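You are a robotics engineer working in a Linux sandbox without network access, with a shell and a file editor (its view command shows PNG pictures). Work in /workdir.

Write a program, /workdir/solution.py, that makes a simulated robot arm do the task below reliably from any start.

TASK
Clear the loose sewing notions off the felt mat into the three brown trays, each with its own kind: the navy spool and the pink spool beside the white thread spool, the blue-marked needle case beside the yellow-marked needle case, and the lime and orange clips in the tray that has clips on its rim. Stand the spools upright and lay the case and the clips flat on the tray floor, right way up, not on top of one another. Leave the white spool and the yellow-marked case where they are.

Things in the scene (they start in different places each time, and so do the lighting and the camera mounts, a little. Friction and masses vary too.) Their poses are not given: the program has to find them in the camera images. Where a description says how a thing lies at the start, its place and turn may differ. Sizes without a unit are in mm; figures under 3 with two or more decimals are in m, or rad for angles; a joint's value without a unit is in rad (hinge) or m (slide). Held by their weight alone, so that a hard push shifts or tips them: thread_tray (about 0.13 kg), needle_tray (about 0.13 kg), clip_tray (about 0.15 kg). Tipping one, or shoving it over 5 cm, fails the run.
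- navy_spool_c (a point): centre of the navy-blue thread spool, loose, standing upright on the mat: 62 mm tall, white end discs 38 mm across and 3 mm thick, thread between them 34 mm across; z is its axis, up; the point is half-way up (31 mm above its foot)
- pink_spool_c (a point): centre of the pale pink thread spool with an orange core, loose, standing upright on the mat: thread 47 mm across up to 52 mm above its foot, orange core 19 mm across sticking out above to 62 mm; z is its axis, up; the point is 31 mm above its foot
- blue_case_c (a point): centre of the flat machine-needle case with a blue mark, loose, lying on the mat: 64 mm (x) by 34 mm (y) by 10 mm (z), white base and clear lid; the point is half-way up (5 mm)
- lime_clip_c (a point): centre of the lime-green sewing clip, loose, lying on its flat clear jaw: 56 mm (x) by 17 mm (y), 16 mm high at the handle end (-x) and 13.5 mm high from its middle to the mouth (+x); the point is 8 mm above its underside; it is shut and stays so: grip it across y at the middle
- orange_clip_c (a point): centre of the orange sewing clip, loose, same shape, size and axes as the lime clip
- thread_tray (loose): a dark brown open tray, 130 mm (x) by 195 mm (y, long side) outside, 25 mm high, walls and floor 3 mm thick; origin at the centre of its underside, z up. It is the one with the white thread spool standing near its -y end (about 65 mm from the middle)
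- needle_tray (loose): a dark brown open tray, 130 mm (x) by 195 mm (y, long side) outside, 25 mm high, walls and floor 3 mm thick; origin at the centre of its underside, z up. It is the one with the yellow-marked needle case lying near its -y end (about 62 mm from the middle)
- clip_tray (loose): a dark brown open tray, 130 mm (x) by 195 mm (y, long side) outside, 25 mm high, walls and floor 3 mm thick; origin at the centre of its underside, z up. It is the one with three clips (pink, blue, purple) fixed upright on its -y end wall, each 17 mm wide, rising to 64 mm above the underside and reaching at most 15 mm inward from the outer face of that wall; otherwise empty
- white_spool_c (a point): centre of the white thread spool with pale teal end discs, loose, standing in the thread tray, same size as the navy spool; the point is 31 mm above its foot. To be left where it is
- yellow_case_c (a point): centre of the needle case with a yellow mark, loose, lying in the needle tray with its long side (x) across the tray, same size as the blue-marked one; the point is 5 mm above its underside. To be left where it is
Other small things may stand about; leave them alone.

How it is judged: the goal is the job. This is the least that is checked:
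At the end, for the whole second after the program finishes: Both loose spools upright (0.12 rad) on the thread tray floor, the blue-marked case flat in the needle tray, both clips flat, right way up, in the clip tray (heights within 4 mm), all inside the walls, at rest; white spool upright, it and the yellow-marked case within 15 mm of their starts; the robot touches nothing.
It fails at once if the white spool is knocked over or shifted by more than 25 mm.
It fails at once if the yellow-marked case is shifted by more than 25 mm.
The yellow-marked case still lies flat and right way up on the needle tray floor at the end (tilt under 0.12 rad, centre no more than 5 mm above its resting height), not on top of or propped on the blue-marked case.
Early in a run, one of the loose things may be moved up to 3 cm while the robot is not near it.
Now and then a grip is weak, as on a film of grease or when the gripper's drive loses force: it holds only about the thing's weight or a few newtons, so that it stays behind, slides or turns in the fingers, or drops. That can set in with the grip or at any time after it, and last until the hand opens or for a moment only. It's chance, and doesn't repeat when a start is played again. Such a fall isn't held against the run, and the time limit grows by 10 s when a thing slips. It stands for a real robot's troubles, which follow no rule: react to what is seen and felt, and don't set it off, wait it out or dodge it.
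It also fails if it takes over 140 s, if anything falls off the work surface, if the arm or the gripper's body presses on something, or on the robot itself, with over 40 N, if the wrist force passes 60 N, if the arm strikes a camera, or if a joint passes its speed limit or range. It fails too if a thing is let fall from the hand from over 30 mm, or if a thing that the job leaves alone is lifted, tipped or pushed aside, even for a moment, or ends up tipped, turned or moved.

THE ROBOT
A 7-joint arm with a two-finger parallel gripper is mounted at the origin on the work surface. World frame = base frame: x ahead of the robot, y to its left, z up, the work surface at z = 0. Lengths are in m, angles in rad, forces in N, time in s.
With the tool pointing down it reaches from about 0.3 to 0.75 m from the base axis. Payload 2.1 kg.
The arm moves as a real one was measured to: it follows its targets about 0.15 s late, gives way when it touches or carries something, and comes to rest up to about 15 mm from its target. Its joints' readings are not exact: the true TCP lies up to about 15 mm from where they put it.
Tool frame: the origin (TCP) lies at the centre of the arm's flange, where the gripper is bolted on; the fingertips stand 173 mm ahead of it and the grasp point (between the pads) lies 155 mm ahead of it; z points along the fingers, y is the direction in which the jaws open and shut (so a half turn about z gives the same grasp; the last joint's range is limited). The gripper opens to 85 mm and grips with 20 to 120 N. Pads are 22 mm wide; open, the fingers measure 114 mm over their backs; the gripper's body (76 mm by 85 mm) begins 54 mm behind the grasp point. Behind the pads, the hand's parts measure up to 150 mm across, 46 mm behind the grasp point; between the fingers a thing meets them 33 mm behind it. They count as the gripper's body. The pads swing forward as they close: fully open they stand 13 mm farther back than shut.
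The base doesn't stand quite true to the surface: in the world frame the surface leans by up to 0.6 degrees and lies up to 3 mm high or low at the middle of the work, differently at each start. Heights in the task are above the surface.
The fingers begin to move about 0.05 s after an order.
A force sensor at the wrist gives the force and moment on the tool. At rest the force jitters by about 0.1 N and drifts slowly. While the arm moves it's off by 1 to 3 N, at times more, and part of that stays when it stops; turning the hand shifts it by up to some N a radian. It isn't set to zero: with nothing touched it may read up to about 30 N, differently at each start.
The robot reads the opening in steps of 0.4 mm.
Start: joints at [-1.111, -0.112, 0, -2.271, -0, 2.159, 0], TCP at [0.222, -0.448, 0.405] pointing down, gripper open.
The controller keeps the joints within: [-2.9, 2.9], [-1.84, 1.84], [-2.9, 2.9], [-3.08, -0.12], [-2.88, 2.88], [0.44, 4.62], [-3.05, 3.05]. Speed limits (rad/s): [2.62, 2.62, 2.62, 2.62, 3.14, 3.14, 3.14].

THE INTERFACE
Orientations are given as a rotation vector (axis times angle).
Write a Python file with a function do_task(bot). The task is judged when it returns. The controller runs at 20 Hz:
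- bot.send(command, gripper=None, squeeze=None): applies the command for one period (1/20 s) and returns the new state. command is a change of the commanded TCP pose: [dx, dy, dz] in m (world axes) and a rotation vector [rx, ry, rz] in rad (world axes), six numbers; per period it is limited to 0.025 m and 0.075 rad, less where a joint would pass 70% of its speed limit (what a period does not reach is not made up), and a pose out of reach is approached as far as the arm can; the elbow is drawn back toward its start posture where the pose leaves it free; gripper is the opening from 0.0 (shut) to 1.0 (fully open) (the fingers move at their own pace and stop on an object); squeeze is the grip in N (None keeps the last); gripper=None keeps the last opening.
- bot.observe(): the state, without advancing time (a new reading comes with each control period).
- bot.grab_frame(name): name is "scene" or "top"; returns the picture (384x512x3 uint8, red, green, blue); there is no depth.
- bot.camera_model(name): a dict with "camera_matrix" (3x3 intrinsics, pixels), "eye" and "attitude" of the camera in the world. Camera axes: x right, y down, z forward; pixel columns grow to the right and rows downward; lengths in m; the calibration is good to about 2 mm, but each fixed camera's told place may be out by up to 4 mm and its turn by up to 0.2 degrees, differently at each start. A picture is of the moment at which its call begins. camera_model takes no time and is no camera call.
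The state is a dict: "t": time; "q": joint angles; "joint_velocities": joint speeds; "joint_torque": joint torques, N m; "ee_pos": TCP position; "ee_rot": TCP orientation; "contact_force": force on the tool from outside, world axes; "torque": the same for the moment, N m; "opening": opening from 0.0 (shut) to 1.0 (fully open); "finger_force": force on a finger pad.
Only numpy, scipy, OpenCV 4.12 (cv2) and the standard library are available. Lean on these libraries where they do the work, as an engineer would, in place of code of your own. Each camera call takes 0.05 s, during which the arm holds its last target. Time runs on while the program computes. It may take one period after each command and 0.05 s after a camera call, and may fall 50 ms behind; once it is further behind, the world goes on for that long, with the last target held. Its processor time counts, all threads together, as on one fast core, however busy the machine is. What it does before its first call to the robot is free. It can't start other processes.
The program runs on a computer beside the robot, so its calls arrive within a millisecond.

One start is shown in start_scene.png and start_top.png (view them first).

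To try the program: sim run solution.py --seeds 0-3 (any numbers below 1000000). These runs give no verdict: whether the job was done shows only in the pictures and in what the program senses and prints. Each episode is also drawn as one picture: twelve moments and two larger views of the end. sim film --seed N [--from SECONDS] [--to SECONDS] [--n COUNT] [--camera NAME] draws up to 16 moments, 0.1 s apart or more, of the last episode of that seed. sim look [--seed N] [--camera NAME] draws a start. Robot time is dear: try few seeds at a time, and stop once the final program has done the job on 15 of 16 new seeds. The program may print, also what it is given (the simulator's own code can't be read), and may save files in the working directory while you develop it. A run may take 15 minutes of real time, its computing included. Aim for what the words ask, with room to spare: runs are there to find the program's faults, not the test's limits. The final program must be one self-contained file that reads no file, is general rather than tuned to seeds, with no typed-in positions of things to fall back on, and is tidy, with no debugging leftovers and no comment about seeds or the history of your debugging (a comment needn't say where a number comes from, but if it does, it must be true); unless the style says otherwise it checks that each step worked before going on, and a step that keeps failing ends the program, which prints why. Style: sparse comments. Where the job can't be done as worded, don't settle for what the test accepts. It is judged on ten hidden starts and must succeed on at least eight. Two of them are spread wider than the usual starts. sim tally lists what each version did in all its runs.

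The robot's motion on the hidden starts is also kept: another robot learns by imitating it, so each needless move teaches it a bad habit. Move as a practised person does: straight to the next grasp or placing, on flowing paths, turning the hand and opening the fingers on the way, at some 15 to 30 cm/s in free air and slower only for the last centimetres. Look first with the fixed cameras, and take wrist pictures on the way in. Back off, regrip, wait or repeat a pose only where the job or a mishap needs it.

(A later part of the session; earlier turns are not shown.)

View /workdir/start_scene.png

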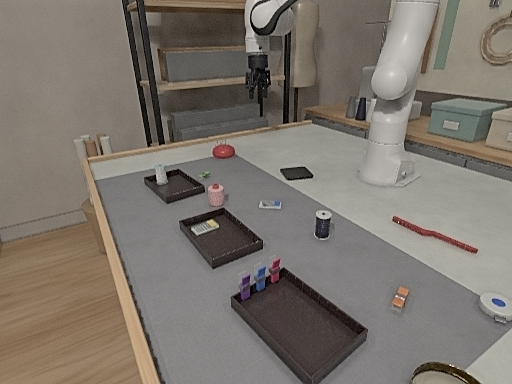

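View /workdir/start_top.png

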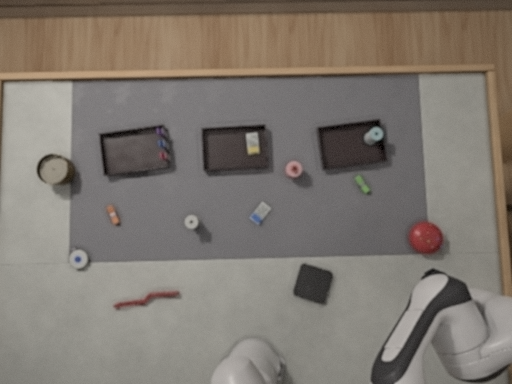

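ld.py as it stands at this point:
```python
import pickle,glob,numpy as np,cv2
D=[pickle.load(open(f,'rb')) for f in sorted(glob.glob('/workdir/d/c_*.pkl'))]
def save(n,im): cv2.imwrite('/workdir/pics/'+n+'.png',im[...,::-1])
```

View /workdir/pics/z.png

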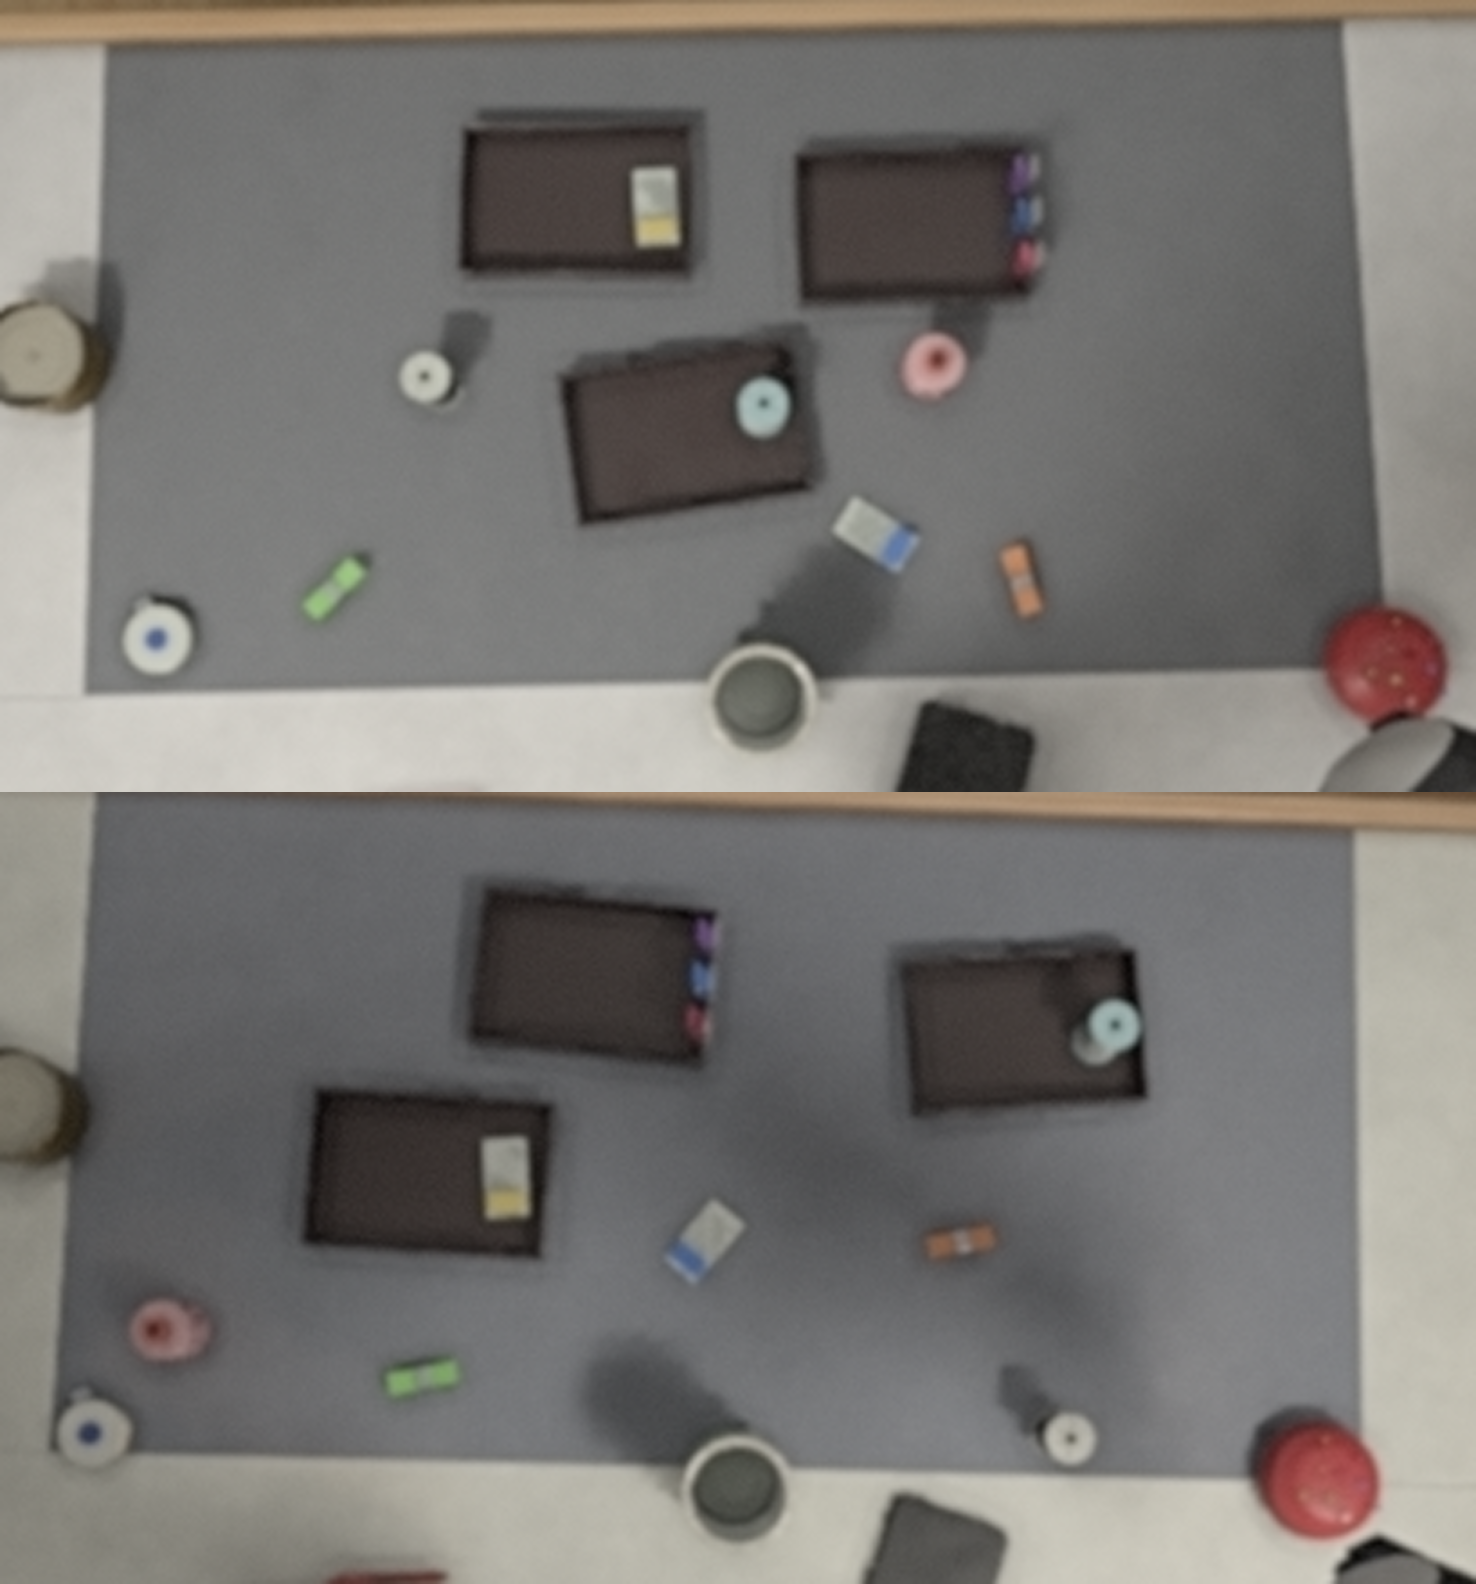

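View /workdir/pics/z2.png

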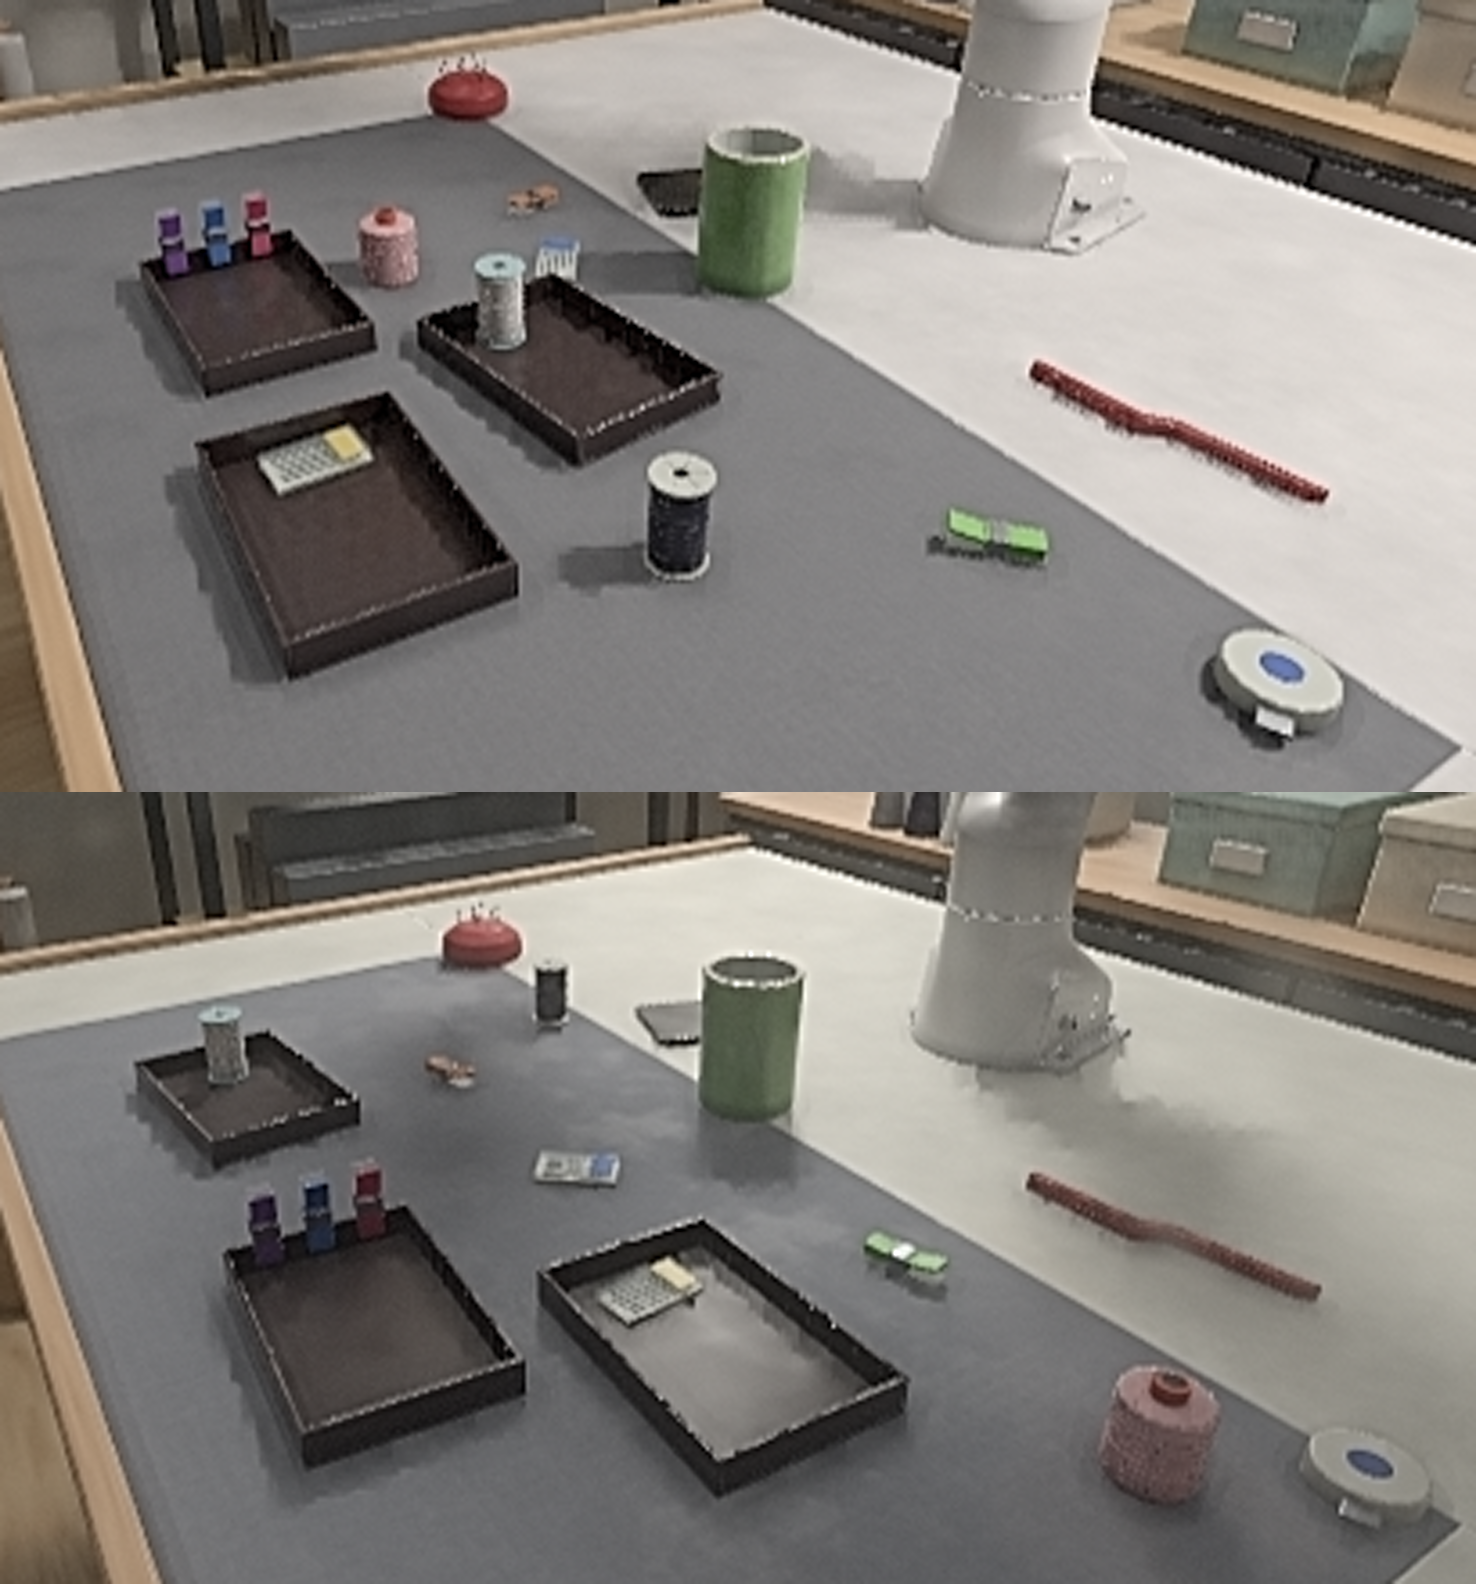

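```bash
cd /workdir; cat > ex1.py <<'E'
import numpy as np, pickle, time
from scipy.spatial.transform import Rotation as Ro
def do_task(bot):
    o=bot.observe()
    d={'m':{n:bot.camera_model(n) for n in ("top","scene")},'log':[],'shots':[]}
    def shot():
        d['shots'].append((bot.observe(),bot.grab_frame('scene'),bot.grab_frame('top')))
    shot()
    c=np.r_[o['ee_pos'],-1.111]
    def go(t,T,g=None,wait=14):
        nonlocal c
        t=np.array(t,float);a=c.copy();n=int(T*20)
        for i in range(1,n+wait+1):
            s=min(i/n,1);s=s**3*(10-15*s+6*s*s)
            p=a+(t-a)*s;e=p-c;c=p
            o=bot.send([*e[:3],0,0,e[3]],gripper=g)
            d['log'].append((c.copy(),o))
        shot()
    go([.45,-.35,.28,-.7],1.5)
    go([.5,-.1,.28,0],1.8)
    go([.62,0.1,.28,.8],1.5)
    go([.45,.38,.28,1.57],2)
    for k in range(1,9):
        go([.45,.38,.28,1.57-k*np.pi/8],.5,wait=8)
    go([.45,.38,.28,-1.0],.6,g=.7)
    go([.45,.38,.28,-1.0],.1,g=.4)
    go([.45,.38,.28,-1.0],.1,g=0)
    go([.455,.38,.28,-1.0],.3,g=1)
    go([.46,.38,.28,-1.0],.3)
    go([.45,.38,.28,-1.0],.3)
    pickle.dump(d,open('d/e1_%d.pkl'%(time.time()*1000),'wb'))
E
sim run ex1.py --seeds 4; cat > a1.py <<'E'
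from ld import *
from scipy.spatial.transform import Rotation as Ro
np.set_printoptions(precision=4,suppress=True,linewidth=170)
d=pickle.load(open(sorted(glob.glob('d/e1*'))[-1],'rb'))
for i,(c,o) in enumerate(d['log']):
    if i%3==0:
        R=Ro.from_rotvec(o['ee_rot']).as_matrix()
        print('%.2f'%o['t'],c,(o['ee_pos']-c[:3])*1000,R[:2,2],round(np.arctan2(R[1,0],R[0,0])-c[3],3),o['contact_force'].round(1),round(o['opening'],2))
S=d['shots']
save('z',np.vstack([np.hstack([S[i][1],S[i][2],S[i+1][1],S[i+1][2]]) for i in (1,3,7)]))
E
python3 a1.py
```

View /workdir/pics/z.png

```text
seed 4: ran (25.9 s)
  peaks (forces smoothed over 0.04 s; joint_speed as a share of its limit): {'wrist_N': 1.21, 'joint_speed': 0.42}
seed 4 drawn, picture: /workdir/pics/film_15_4.png
1 run
0.15 [ 0.2218 -0.4477  0.4042 -1.1109] [-0.0839 -0.0358  0.0477] [-0.0005  0.001 ] -0.0 [-15.4  -1.3  -4.5] 1.0
0.30 [ 0.2261 -0.4459  0.4019 -1.1031] [-4.3571 -1.8613  2.3833] [-0.0005  0.001 ] -0.008 [-15.5  -1.6  -4.7] 1.0
0.45 [ 0.2415 -0.4393  0.3935 -1.0754] [-16.7431  -6.4355   9.5538] [-0.0022  0.003 ] -0.028 [-16.4  -1.1  -4. ] 1.0
0.60 [ 0.2696 -0.4272  0.3782 -1.0247] [-29.9295 -10.2718  17.8752] [-0.0091  0.0116] -0.045 [-16.3  -1.9  -4.1] 1.0
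0.75 [ 0.3077 -0.411   0.3575 -0.9563] [-38.3145 -12.7267  23.4163] [-0.0128  0.0126] -0.059 [-16.8  -1.1  -4.4] 1.0
0.90 [ 0.3501 -0.3928  0.3344 -0.8799] [-41.6646 -12.289   24.7671] [-0.0119  0.0122] -0.069 [-13.7  -1.   -4.8] 1.0
1.05 [ 0.3903 -0.3756  0.3125 -0.8075] [-41.0941  -7.9378  22.2117] [-0.0052  0.014 ] -0.069 [-14.5  -0.1  -4.4] 1.0
1.20 [ 0.4222 -0.3619  0.2951 -0.7501] [-34.4881  -3.5123  18.4922] [0.0023 0.018 ] -0.059 [-14.6  -1.6  -5.7] 1.0
1.35 [ 0.4419 -0.3535  0.2844 -0.7146] [-23.2524   0.2056  11.8661] [0.0022 0.0193] -0.038 [-13.4  -1.5  -5.4] 1.0
1.50 [ 0.4494 -0.3503  0.2803 -0.7011] [-10.991    2.9145   4.018 ] [-0.0003  0.0208] -0.014 [-13.4  -1.7  -6.3] 1.0
1.65 [ 0.45 -0.35  0.28 -0.7 ] [-3.1972  3.6691 -0.2129] [-0.0015  0.0218] -0.001 [-14.3  -2.4  -5. ] 1.0
1.80 [ 0.45 -0.35  0.28 -0.7 ] [-2.3061  2.3863  0.2366] [-0.0001  0.0201] -0.001 [-14.4  -2.3  -4.5] 1.0
1.95 [ 0.45 -0.35  0.28 -0.7 ] [-2.6543  1.5965  0.3321] [-0.0009  0.0184] -0.003 [-14.7  -2.   -4.6] 1.0
2.10 [ 0.45 -0.35  0.28 -0.7 ] [-2.4435  1.8855  0.1486] [-0.0024  0.0171] -0.002 [-14.5  -2.2  -4.8] 1.0
2.25 [ 0.45 -0.35  0.28 -0.7 ] [-2.3144  2.0068  0.0228] [-0.0038  0.0156] -0.001 [-14.8  -1.8  -4.9] 1.0
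2.50 [ 0.4501 -0.3496  0.28   -0.6989] [-2.3462  1.4957 -0.0498] [-0.0055  0.0134] -0.002 [-14.4  -1.9  -4.7] 1.0
2.65 [ 0.4511 -0.3446  0.28   -0.6849] [-3.0524 -3.1229 -0.1199] [-0.0063  0.0126] -0.015 [-15.   -2.1  -4.5] 1.0
2.80 [ 0.4538 -0.3309  0.28   -0.6465] [ -2.9847 -13.1491  -0.175 ] [-0.0067  0.0123] -0.046 [-15.2  -2.8  -4.5] 1.0
2.95 [ 0.4585 -0.3074  0.28   -0.5806] [ -1.3531 -24.9911  -2.4303] [-0.0115  0.0155] -0.083 [-14.7  -1.7  -4.4] 1.0
3.10 [ 0.4649 -0.2754  0.28   -0.4911] [  0.494  -34.4483  -6.3036] [-0.0201  0.0218] -0.114 [-14.9  -2.9  -5.2] 1.0
3.25 [ 0.4724 -0.238   0.28   -0.3864] [  1.9046 -38.5809  -6.7716] [-0.0233  0.0243] -0.135 [-13.5  -1.9  -5.5] 1.0
3.40 [ 0.4802 -0.1992  0.28   -0.2777] [  2.0599 -37.8073  -5.468 ] [-0.0246  0.0236] -0.143 [-12.7  -2.1  -4.4] 1.0
3.55 [ 0.4874 -0.1632  0.28   -0.1769] [  1.6295 -33.2736  -4.6015] [-0.0251  0.0215] -0.137 [-13.3  -2.3  -4.7] 1.0
3.70 [ 0.4933 -0.1337  0.28   -0.0945] [  1.5344 -25.9853  -4.2471] [-0.0247  0.0193] -0.119 [-13.2  -1.7  -4.5] 1.0
3.85 [ 0.4973 -0.1134  0.28   -0.0376] [  2.0822 -17.1925  -4.0037] [-0.0239  0.0176] -0.092 [-13.2  -1.9  -4.3] 1.0
4.00 [ 0.4994 -0.1029  0.28   -0.0081] [ 3.1097 -8.6185 -3.8818] [-0.0235  0.0162] -0.062 [-12.8  -2.6  -5.3] 1.0
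4.15 [ 0.5    -0.1001  0.28   -0.0001] [ 4.2583 -1.9594 -3.9188] [-0.0233  0.0155] -0.035 [-12.9  -2.6  -5. ] 1.0
4.30 [ 0.5  -0.1   0.28  0.  ] [ 4.7136  0.3578 -3.973 ] [-0.0234  0.0151] -0.021 [-12.6  -2.3  -5.2] 1.0
4.45 [ 0.5  -0.1   0.28  0.  ] [ 4.4793 -0.9059 -4.1589] [-0.0237  0.0137] -0.017 [-12.7  -2.6  -4.7] 1.0
4.60 [ 0.5  -0.1   0.28  0.  ] [ 4.4384 -1.2418 -4.3426] [-0.024  0.012] -0.016 [-12.6  -2.4  -5. ] 1.0
4.75 [ 0.5  -0.1   0.28  0.  ] [ 4.5309 -0.8441 -4.3968] [-0.0243  0.0103] -0.015 [-12.4  -2.3  -4.8] 1.0
4.90 [ 0.5  -0.1   0.28  0.  ] [ 4.5407 -0.8325 -4.3479] [-0.0246  0.0085] -0.014 [-12.3  -2.6  -5. ] 1.0
5.15 [ 0.501  -0.0983  0.28    0.0068] [ 3.5228 -2.5474 -4.3254] [-0.0249  0.0065] -0.02 [-12.6  -2.1  -4.7] 1.0
5.30 [ 0.507  -0.0884  0.28    0.0463] [ -1.9202 -10.5696  -4.3007] [-0.0241  0.0055] -0.051 [-12.7  -2.9  -4.7] 1.0
5.45 [ 0.5196 -0.0674  0.28    0.1305] [-11.7979 -21.155   -3.5393] [-0.0201  0.0043] -0.101 [-13.3  -3.5  -6. ] 1.0
5.60 [ 0.5381 -0.0365  0.28    0.254 ] [-22.1001 -29.7456   1.2109] [-0.0078  0.0024] -0.151 [-12.1  -2.6  -4.5] 1.0
5.75 [0.56 0.   0.28 0.4 ] [-28.8185 -32.8493   5.5831] [0.0098 0.0063] -0.186 [-11.3  -2.6  -3.6] 1.0
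5.90 [0.5819 0.0365 0.28   0.546 ] [-30.5603 -31.4752   5.679 ] [0.0255 0.0106] -0.194 [-12.3  -2.9  -4.5] 1.0
6.05 [0.6004 0.0674 0.28   0.6695] [-27.8717 -26.2564   4.0277] [0.0304 0.015 ] -0.175 [-10.4  -1.3  -5.4] 1.0
6.20 [0.613  0.0884 0.28   0.7537] [-21.4853 -17.6897   3.0193] [0.0288 0.0177] -0.135 [-10.4  -0.   -4.2] 1.0
6.35 [0.619  0.0983 0.28   0.7932] [-13.4081  -7.9003   1.9033] [0.0246 0.0189] -0.085 [-11.5  -1.2  -4.9] 1.0
6.50 [0.62 0.1  0.28 0.8 ] [-6.5934 -0.4299  0.6473] [0.0193 0.0211] -0.042 [-10.5  -0.3  -5.2] 1.0
6.65 [0.62 0.1  0.28 0.8 ] [-3.7414 -0.2089 -0.0751] [0.0162 0.0184] -0.024 [-10.4  -1.4  -4.6] 1.0
6.80 [0.62 0.1  0.28 0.8 ] [-3.1128 -1.544  -0.2301] [0.0161 0.013 ] -0.018 [-10.6  -1.2  -4.7] 1.0
6.95 [0.62 0.1  0.28 0.8 ] [-2.9566 -1.1037 -0.5841] [0.0166 0.008 ] -0.015 [-10.3  -1.2  -4.5] 1.0
7.10 [0.62 0.1  0.28 0.8 ] [-2.7671 -0.7932 -0.8883] [0.0173 0.0029] -0.012 [-10.7  -1.6  -4.5] 1.0
7.35 [0.62   0.1    0.28   0.8001] [-2.3349 -1.0338 -1.2381] [ 0.0183 -0.0042] -0.009 [-10.4  -1.3  -4.6] 1.0
7.50 [0.6185 0.1024 0.28   0.8066] [-0.8328 -3.133  -1.352 ] [ 0.0183 -0.0052] -0.015 [-10.6  -1.2  -4.6] 1.0
7.65 [0.6131 0.1113 0.28   0.8312] [ 4.1835 -9.7098 -1.6611] [ 0.0174 -0.0044] -0.033 [-10.5  -1.3  -4.6] 1.0
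7.80 [0.6024 0.129  0.28   0.8797] [ 12.7657 -17.2454  -2.1885] [ 0.0153 -0.0025] -0.059 [-9.5 -2.  -4.7] 1.0
7.95 [0.5864 0.1554 0.28   0.9522] [ 21.7489 -24.0689  -5.5596] [ 0.0067 -0.0031] -0.088 [-10.2  -0.3  -5.1] 1.0
8.10 [0.566  0.1889 0.28   1.0444] [ 27.7229 -28.8566  -7.4859] [-0.0042 -0.0047] -0.112 [-10.1  -2.5  -5.9] 1.0
8.25 [0.543  0.2269 0.28   1.149 ] [ 29.6305 -30.7319  -6.1068] [-0.0132 -0.005 ] -0.129 [-9.4 -0.7 -3.9] 1.0
8.40 [0.5192 0.2661 0.28   1.2567] [ 28.1284 -30.6158  -4.5475] [-0.0214 -0.0059] -0.137 [-11.5  -0.2  -5.4] 1.0
8.55 [0.4968 0.3029 0.28   1.3581] [ 24.6193 -28.2309  -3.8299] [-0.0259 -0.005 ] -0.134 [-11.6   0.   -5.4] 1.0
8.70 [0.4777 0.3343 0.28   1.4444] [ 19.8311 -23.5014  -3.6408] [-0.0275 -0.0021] -0.122 [-10.    0.7  -5.2] 1.0
8.85 [0.4634 0.3579 0.28   1.5092] [ 14.0873 -17.2759  -3.2108] [-0.0284  0.0002] -0.102 [-10.6   1.9  -5. ] 1.0
9.00 [0.4545 0.3725 0.28   1.5495] [  7.5202 -10.9523  -2.9149] [-0.0274  0.0006] -0.075 [-9.8  0.9 -5.3] 1.0
9.15 [0.4506 0.3789 0.28   1.5671] [ 1.6211 -4.8763 -2.7275] [-0.0261  0.0005] -0.049 [-10.1   1.3  -4.1] 1.0
9.30 [0.45 0.38 0.28 1.57] [-1.4333 -0.7374 -2.2713] [-0.0245  0.0002] -0.028 [-10.2   1.   -4.8] 1.0
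9.45 [0.45 0.38 0.28 1.57] [-0.7126 -1.0189 -2.4656] [-0.0217 -0.0029] -0.02 [-9.9  0.7 -4.7] 1.0
9.60 [0.45 0.38 0.28 1.57] [ 0.1641 -1.7063 -2.8755] [-0.0189 -0.0067] -0.017 [-10.    0.7  -4.8] 1.0
9.75 [0.45 0.38 0.28 1.57] [ 0.1015 -1.2182 -3.1672] [-0.0161 -0.01  ] -0.014 [-9.9  0.9 -4.6] 1.0
9.90 [0.45 0.38 0.28 1.57] [ 0.1479 -0.8875 -3.4369] [-0.0132 -0.0132] -0.012 [-10.5   0.5  -4.8] 1.0
10.15 [0.45   0.38   0.28   1.5666] [ 0.5271 -0.7934 -3.8013] [-0.009  -0.0179] -0.006 [-10.3   0.9  -4.9] 1.0
10.30 [0.45   0.38   0.28   1.4453] [ 0.683  -0.756  -3.9173] [-0.0093 -0.0179] 0.113 [-10.3   1.1  -4.8] 1.0
10.45 [0.45   0.38   0.28   1.2413] [ 1.8036 -1.6528 -4.3597] [-0.0127 -0.0149] 0.232 [-10.    0.7  -5.1] 1.0
10.60 [0.45   0.38   0.28   1.1773] [ 1.9651 -1.2882 -4.8913] [-0.0127 -0.0156] 0.138 [-9.9 -0.4 -5.3] 1.0
10.75 [0.45   0.38   0.28   1.1773] [ 1.3644 -0.268  -4.9071] [-0.0115 -0.017 ] 0.052 [-10.2  -0.3  -5.3] 1.0
10.90 [0.45   0.38   0.28   1.1773] [ 1.616  -0.5103 -4.5857] [-0.0111 -0.0169] 0.028 [-10.5  -0.   -4.7] 1.0
11.15 [0.45   0.38   0.28   1.1739] [ 1.9455 -0.9063 -4.558 ] [-0.0114 -0.0167] 0.023 [-10.1  -0.2  -4.8] 1.0
11.30 [0.45   0.38   0.28   1.0526] [ 1.8703 -0.8224 -4.5954] [-0.0117 -0.0165] 0.133 [-10.4  -0.1  -4.7] 1.0
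11.45 [0.45   0.38   0.28   0.8486] [ 2.1641 -1.1964 -4.6877] [-0.0127 -0.016 ] 0.238 [-9.7  0.2 -5. ] 1.0
11.60 [0.45   0.38   0.28   0.7846] [ 1.9727 -0.9869 -4.7774] [-0.0121 -0.0173] 0.139 [-10.5  -0.9  -5.3] 1.0
11.75 [0.45   0.38   0.28   0.7846] [ 1.4317 -0.3258 -4.6415] [-0.0108 -0.0186] 0.053 [-10.5  -0.9  -4.8] 1.0
11.90 [0.45   0.38   0.28   0.7846] [ 1.6612 -0.5776 -4.498 ] [-0.0107 -0.0185] 0.028 [-10.7  -1.5  -4.7] 1.0
12.15 [0.45   0.38   0.28   0.7812] [ 1.9565 -0.9299 -4.5075] [-0.011  -0.0181] 0.023 [-10.6  -1.4  -4.7] 1.0
12.30 [0.45   0.38   0.28   0.6599] [ 1.9051 -0.8712 -4.5218] [-0.0113 -0.0178] 0.133 [-10.9  -1.4  -4.9] 1.0
12.45 [0.45   0.38   0.28   0.4559] [ 2.1772 -1.2103 -4.6123] [-0.0122 -0.0172] 0.238 [-10.8  -1.7  -4.8] 1.0
12.60 [0.45   0.38   0.28   0.3919] [ 1.986  -1.001  -4.7042] [-0.0115 -0.0184] 0.139 [-11.2  -1.4  -4.8] 1.0
12.75 [0.45   0.38   0.28   0.3919] [ 1.4419 -0.3479 -4.652 ] [-0.0103 -0.0196] 0.053 [-12.   -1.8  -4.3] 1.0
12.90 [0.45   0.38   0.28   0.3919] [ 1.6592 -0.5884 -4.5579] [-0.0103 -0.0195] 0.028 [-11.4  -2.   -4.5] 1.0
13.15 [0.45   0.38   0.28   0.3885] [ 1.8394 -0.8036 -4.549 ] [-0.0103 -0.0194] 0.023 [-11.6  -2.   -4.6] 1.0
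13.30 [0.45   0.38   0.28   0.2672] [ 1.8573 -0.825  -4.5507] [-0.0106 -0.0191] 0.133 [-11.6  -1.6  -4.3] 1.0
13.45 [0.45   0.38   0.28   0.0632] [ 2.1898 -1.2162 -4.5263] [-0.0115 -0.018 ] 0.238 [-11.2  -2.1  -4.1] 1.0
13.60 [ 0.45    0.38    0.28   -0.0008] [ 2.0515 -1.0399 -4.4409] [-0.0107 -0.0187] 0.139 [-12.5  -2.2  -4.7] 1.0
13.75 [ 0.45    0.38    0.28   -0.0008] [ 1.4638 -0.3286 -4.3666] [-0.0096 -0.0198] 0.053 [-12.6  -2.8  -4.8] 1.0
13.90 [ 0.45    0.38    0.28   -0.0008] [ 1.6029 -0.4935 -4.3613] [-0.0095 -0.0199] 0.028 [-12.4  -2.2  -4.7] 1.0
14.15 [ 0.45    0.38    0.28   -0.0042] [ 1.6537 -0.5533 -4.3599] [-0.0094 -0.02  ] 0.023 [-12.4  -2.4  -4.5] 1.0
14.30 [ 0.45    0.38    0.28   -0.1255] [ 1.653  -0.5528 -4.3617] [-0.0095 -0.0199] 0.134 [-12.7  -2.3  -5. ] 1.0
14.45 [ 0.45    0.38    0.28   -0.3295] [ 2.0304 -0.9968 -4.323 ] [-0.0105 -0.0185] 0.238 [-12.6  -3.4  -4. ] 1.0
14.60 [ 0.45    0.38    0.28   -0.3935] [ 2.1727 -1.139  -4.156 ] [-0.0099 -0.0187] 0.139 [-13.6  -3.   -4.4] 1.0
14.75 [ 0.45    0.38    0.28   -0.3935] [ 1.5298 -0.3588 -4.0569] [-0.0089 -0.0197] 0.053 [-13.5  -2.4  -4.6] 1.0
14.90 [ 0.45    0.38    0.28   -0.3935] [ 1.5582 -0.3894 -4.0524] [-0.0088 -0.0197] 0.028 [-13.5  -2.4  -4.8] 1.0
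15.15 [ 0.45    0.38    0.28   -0.3969] [ 1.5611 -0.3948 -4.0548] [-0.0089 -0.0197] 0.023 [-13.8  -2.5  -4.6] 1.0
15.30 [ 0.45    0.38    0.28   -0.5182] [ 1.5603 -0.3948 -4.055 ] [-0.0089 -0.0197] 0.133 [-13.3  -2.   -4.8] 1.0
15.45 [ 0.45    0.38    0.28   -0.7222] [ 1.8321 -0.7149 -4.0319] [-0.0096 -0.0187] 0.238 [-14.1  -1.9  -3.8] 1.0
15.60 [ 0.45    0.38    0.28   -0.7862] [ 2.199  -1.1201 -3.8429] [-0.0093 -0.0185] 0.139 [-14.3  -1.7  -4.2] 1.0
15.75 [ 0.45    0.38    0.28   -0.7862] [ 1.6242 -0.4221 -3.7486] [-0.0085 -0.0192] 0.053 [-15.2  -1.6  -4.4] 1.0
15.90 [ 0.45    0.38    0.28   -0.7862] [ 1.5884 -0.3784 -3.7502] [-0.0085 -0.0192] 0.028 [-14.7  -2.   -4.3] 1.0
16.15 [ 0.45    0.38    0.28   -0.7896] [ 1.5895 -0.3812 -3.7517] [-0.0085 -0.0192] 0.022 [-15.   -1.9  -4.2] 1.0
16.30 [ 0.45    0.38    0.28   -0.9109] [ 1.5895 -0.3787 -3.7503] [-0.0085 -0.0192] 0.133 [-14.8  -2.2  -4.7] 1.0
16.45 [ 0.45    0.38    0.28   -1.1149] [ 1.7168 -0.5314 -3.7422] [-0.0089 -0.0186] 0.238 [-14.9  -1.3  -4.4] 1.0
16.60 [ 0.45    0.38    0.28   -1.1789] [ 2.1408 -1.0077 -3.5695] [-0.0089 -0.0181] 0.139 [-14.8  -2.6  -4.7] 1.0
16.75 [ 0.45    0.38    0.28   -1.1789] [ 1.7014 -0.4677 -3.4827] [-0.0082 -0.0186] 0.053 [-15.5  -1.1  -4.5] 1.0
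16.90 [ 0.45    0.38    0.28   -1.1789] [ 1.6702 -0.4339 -3.4856] [-0.0082 -0.0186] 0.028 [-15.6  -1.2  -4.4] 1.0
17.15 [ 0.45    0.38    0.28   -1.1823] [ 1.6725 -0.436  -3.4842] [-0.0082 -0.0186] 0.022 [-15.5  -1.   -4.6] 1.0
17.30 [ 0.45    0.38    0.28   -1.3036] [ 1.6742 -0.4365 -3.4827] [-0.0082 -0.0186] 0.132 [-15.6  -0.7  -4.5] 1.0
17.45 [ 0.45    0.38    0.28   -1.5076] [ 1.7102 -0.4801 -3.4828] [-0.0085 -0.0182] 0.238 [-15.7  -0.9  -5.1] 1.0
17.60 [ 0.45    0.38    0.28   -1.5716] [ 2.0534 -0.8694 -3.3527] [-0.0087 -0.0177] 0.139 [-15.4  -0.5  -4.5] 1.0
17.75 [ 0.45    0.38    0.28   -1.5716] [ 1.7529 -0.4952 -3.2762] [-0.0082 -0.018 ] 0.052 [-15.5  -0.1  -4.3] 1.0
17.90 [ 0.45    0.38    0.28   -1.5716] [ 1.7397 -0.4795 -3.2767] [-0.0082 -0.018 ] 0.027 [-15.8   0.3  -4.9] 1.0
18.15 [ 0.45    0.38    0.28   -1.5687] [ 1.7366 -0.4799 -3.281 ] [-0.0082 -0.018 ] 0.015 [-15.7   0.1  -4.3] 1.0
18.30 [ 0.45    0.38    0.28   -1.4516] [ 1.7096 -0.4482 -3.2832] [-0.0082 -0.018 ] -0.102 [-16.   -0.4  -5. ] 0.78
18.45 [ 0.45    0.38    0.28   -1.1981] [ 0.6282  0.8163 -3.4173] [-0.0097 -0.0166] -0.275 [-16.7   0.   -4.1] 0.7
18.60 [ 0.45    0.38    0.28   -1.0203] [ 0.0792  1.395  -3.8738] [-0.0151 -0.0113] -0.274 [-16.2  -0.3  -4.5] 0.7
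18.75 [ 0.45  0.38  0.28 -1.  ] [ 1.0488  0.1945 -4.2176] [-0.0184 -0.0085] -0.135 [-15.3  -1.2  -4.3] 0.7
18.90 [ 0.45  0.38  0.28 -1.  ] [ 1.307  -0.1299 -4.3306] [-0.0193 -0.0079] -0.075 [-15.7  -1.8  -4.2] 0.7
19.05 [ 0.45  0.38  0.28 -1.  ] [ 0.7111  0.5677 -4.3709] [-0.019  -0.0083] -0.058 [-15.1  -1.5  -4.5] 0.7
19.20 [ 0.45  0.38  0.28 -1.  ] [ 0.5726  0.7321 -4.3801] [-0.0188 -0.0087] -0.053 [-15.2  -1.5  -4.4] 0.7
19.35 [ 0.45  0.38  0.28 -1.  ] [ 0.7233  0.5525 -4.391 ] [-0.0187 -0.0088] -0.052 [-15.2  -1.2  -4.5] 0.7
19.60 [ 0.45  0.38  0.28 -1.  ] [ 0.7075  0.5702 -4.4016] [-0.0188 -0.0087] -0.052 [-15.4  -1.3  -4.6] 0.63
19.75 [ 0.45  0.38  0.28 -1.  ] [ 0.6941  0.58   -4.4121] [-0.0188 -0.0087] -0.052 [-15.2  -1.   -4.4] 0.4
19.90 [ 0.45  0.38  0.28 -1.  ] [ 0.7059  0.5684 -4.4162] [-0.0189 -0.0087] -0.051 [-15.4  -1.1  -4.5] 0.4
20.05 [ 0.45  0.38  0.28 -1.  ] [ 0.7166  0.5525 -4.4277] [-0.0189 -0.0087] -0.051 [-15.2  -1.1  -4.7] 0.4
20.20 [ 0.45  0.38  0.28 -1.  ] [ 0.719   0.5488 -4.432 ] [-0.019  -0.0086] -0.051 [-15.2  -1.2  -4.3] 0.4
20.45 [ 0.45  0.38  0.28 -1.  ] [ 0.729   0.538  -4.4428] [-0.019  -0.0086] -0.05 [-15.2  -1.1  -4.3] 0.4
20.60 [ 0.45  0.38  0.28 -1.  ] [ 0.7321  0.5318 -4.4436] [-0.0191 -0.0086] -0.05 [-15.3  -1.1  -4.6] 0.16
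20.75 [ 0.45  0.38  0.28 -1.  ] [ 0.7318  0.5323 -4.4469] [-0.0191 -0.0086] -0.05 [-15.2  -1.1  -4.6] 0.0
20.90 [ 0.45  0.38  0.28 -1.  ] [ 0.7365  0.5259 -4.4531] [-0.0191 -0.0085] -0.05 [-15.2  -1.3  -4.3] 0.0
21.05 [ 0.45  0.38  0.28 -1.  ] [ 0.7428  0.5206 -4.4567] [-0.0191 -0.0085] -0.05 [-15.1  -1.3  -4.3] 0.0
21.20 [ 0.45  0.38  0.28 -1.  ] [ 0.7429  0.5162 -4.4629] [-0.0192 -0.0085] -0.05 [-15.4  -1.2  -4.7] 0.0
21.45 [ 0.4525  0.38    0.28   -1.    ] [-1.7239  0.475  -4.4684] [-0.0192 -0.0085] -0.049 [-15.3  -1.3  -4.4] 0.16
21.60 [ 0.455  0.38   0.28  -1.   ] [-3.0608 -0.1896 -3.8948] [-0.0179 -0.0079] -0.051 [-15.8  -1.4  -4.2] 0.42
21.75 [ 0.455  0.38   0.28  -1.   ] [-0.86   -1.208  -2.6039] [-0.0155 -0.0058] -0.052 [-15.5  -1.1  -4.2] 0.68
21.90 [ 0.455  0.38   0.28  -1.   ] [-0.7848 -1.1575 -2.4905] [-0.0154 -0.0055] -0.052 [-15.1  -1.2  -4.3] 0.93
22.05 [ 0.455  0.38   0.28  -1.   ] [-1.1144 -0.761  -2.4974] [-0.0155 -0.0054] -0.051 [-15.2  -1.1  -4. ] 1.0
22.20 [ 0.455  0.38   0.28  -1.   ] [-1.0689 -0.8174 -2.4959] [-0.0155 -0.0054] -0.051 [-15.2  -1.3  -4.4] 1.0
22.45 [ 0.4552  0.38    0.28   -1.    ] [-1.1951 -0.879  -2.5   ] [-0.0155 -0.0054] -0.051 [-15.2  -0.8  -4.5] 1.0
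22.60 [ 0.459  0.38   0.28  -1.   ] [-4.807  -0.9792 -2.4263] [-0.0153 -0.0054] -0.051 [-15.3  -1.   -4.6] 1.0
22.75 [ 0.46  0.38  0.28 -1.  ] [-3.8286 -1.8058 -1.1302] [-0.0128 -0.0035] -0.052 [-15.7  -1.   -4.3] 1.0
22.90 [ 0.46  0.38  0.28 -1.  ] [-2.2568 -2.613  -0.2489] [-0.0111 -0.0021] -0.052 [-15.1  -1.3  -4.4] 1.0
23.05 [ 0.46  0.38  0.28 -1.  ] [-2.5373 -2.2691 -0.2476] [-0.0113 -0.0019] -0.051 [-15.4  -1.1  -4.3] 1.0
23.20 [ 0.46  0.38  0.28 -1.  ] [-2.7196 -2.049  -0.2508] [-0.0114 -0.0018] -0.051 [-15.3  -1.4  -4.5] 1.0
23.35 [ 0.46  0.38  0.28 -1.  ] [-2.6653 -2.1199 -0.2555] [-0.0113 -0.0019] -0.051 [-15.2  -1.3  -4.4] 1.0
23.60 [ 0.4579  0.38    0.28   -1.    ] [-0.5588 -2.1279 -0.2557] [-0.0113 -0.0019] -0.051 [-15.2  -1.4  -4.4] 1.0
23.75 [ 0.4504  0.38    0.28   -1.    ] [ 6.1929 -1.2345 -0.3158] [-0.0119 -0.0015] -0.049 [-15.1  -1.4  -4.3] 1.0
23.90 [ 0.45  0.38  0.28 -1.  ] [ 2.8911  0.9646 -2.1005] [-0.0166 -0.0026] -0.042 [-15.1  -1.1  -4.9] 1.0
24.05 [ 0.45  0.38  0.28 -1.  ] [ 1.7983  1.2566 -2.9173] [-0.0184 -0.0035] -0.041 [-15.3  -1.1  -4.5] 1.0
24.20 [ 0.45  0.38  0.28 -1.  ] [ 1.7934  1.2593 -2.9249] [-0.0185 -0.0035] -0.041 [-15.4  -1.3  -4.7] 1.0
24.35 [ 0.45  0.38  0.28 -1.  ] [ 1.7951  1.2591 -2.9212] [-0.0184 -0.0035] -0.041 [-15.4  -1.3  -4.4] 1.0
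24.50 [ 0.45  0.38  0.28 -1.  ] [ 1.7952  1.2607 -2.9153] [-0.0184 -0.0035] -0.041 [-15.3  -1.1  -4.4] 1.0
```

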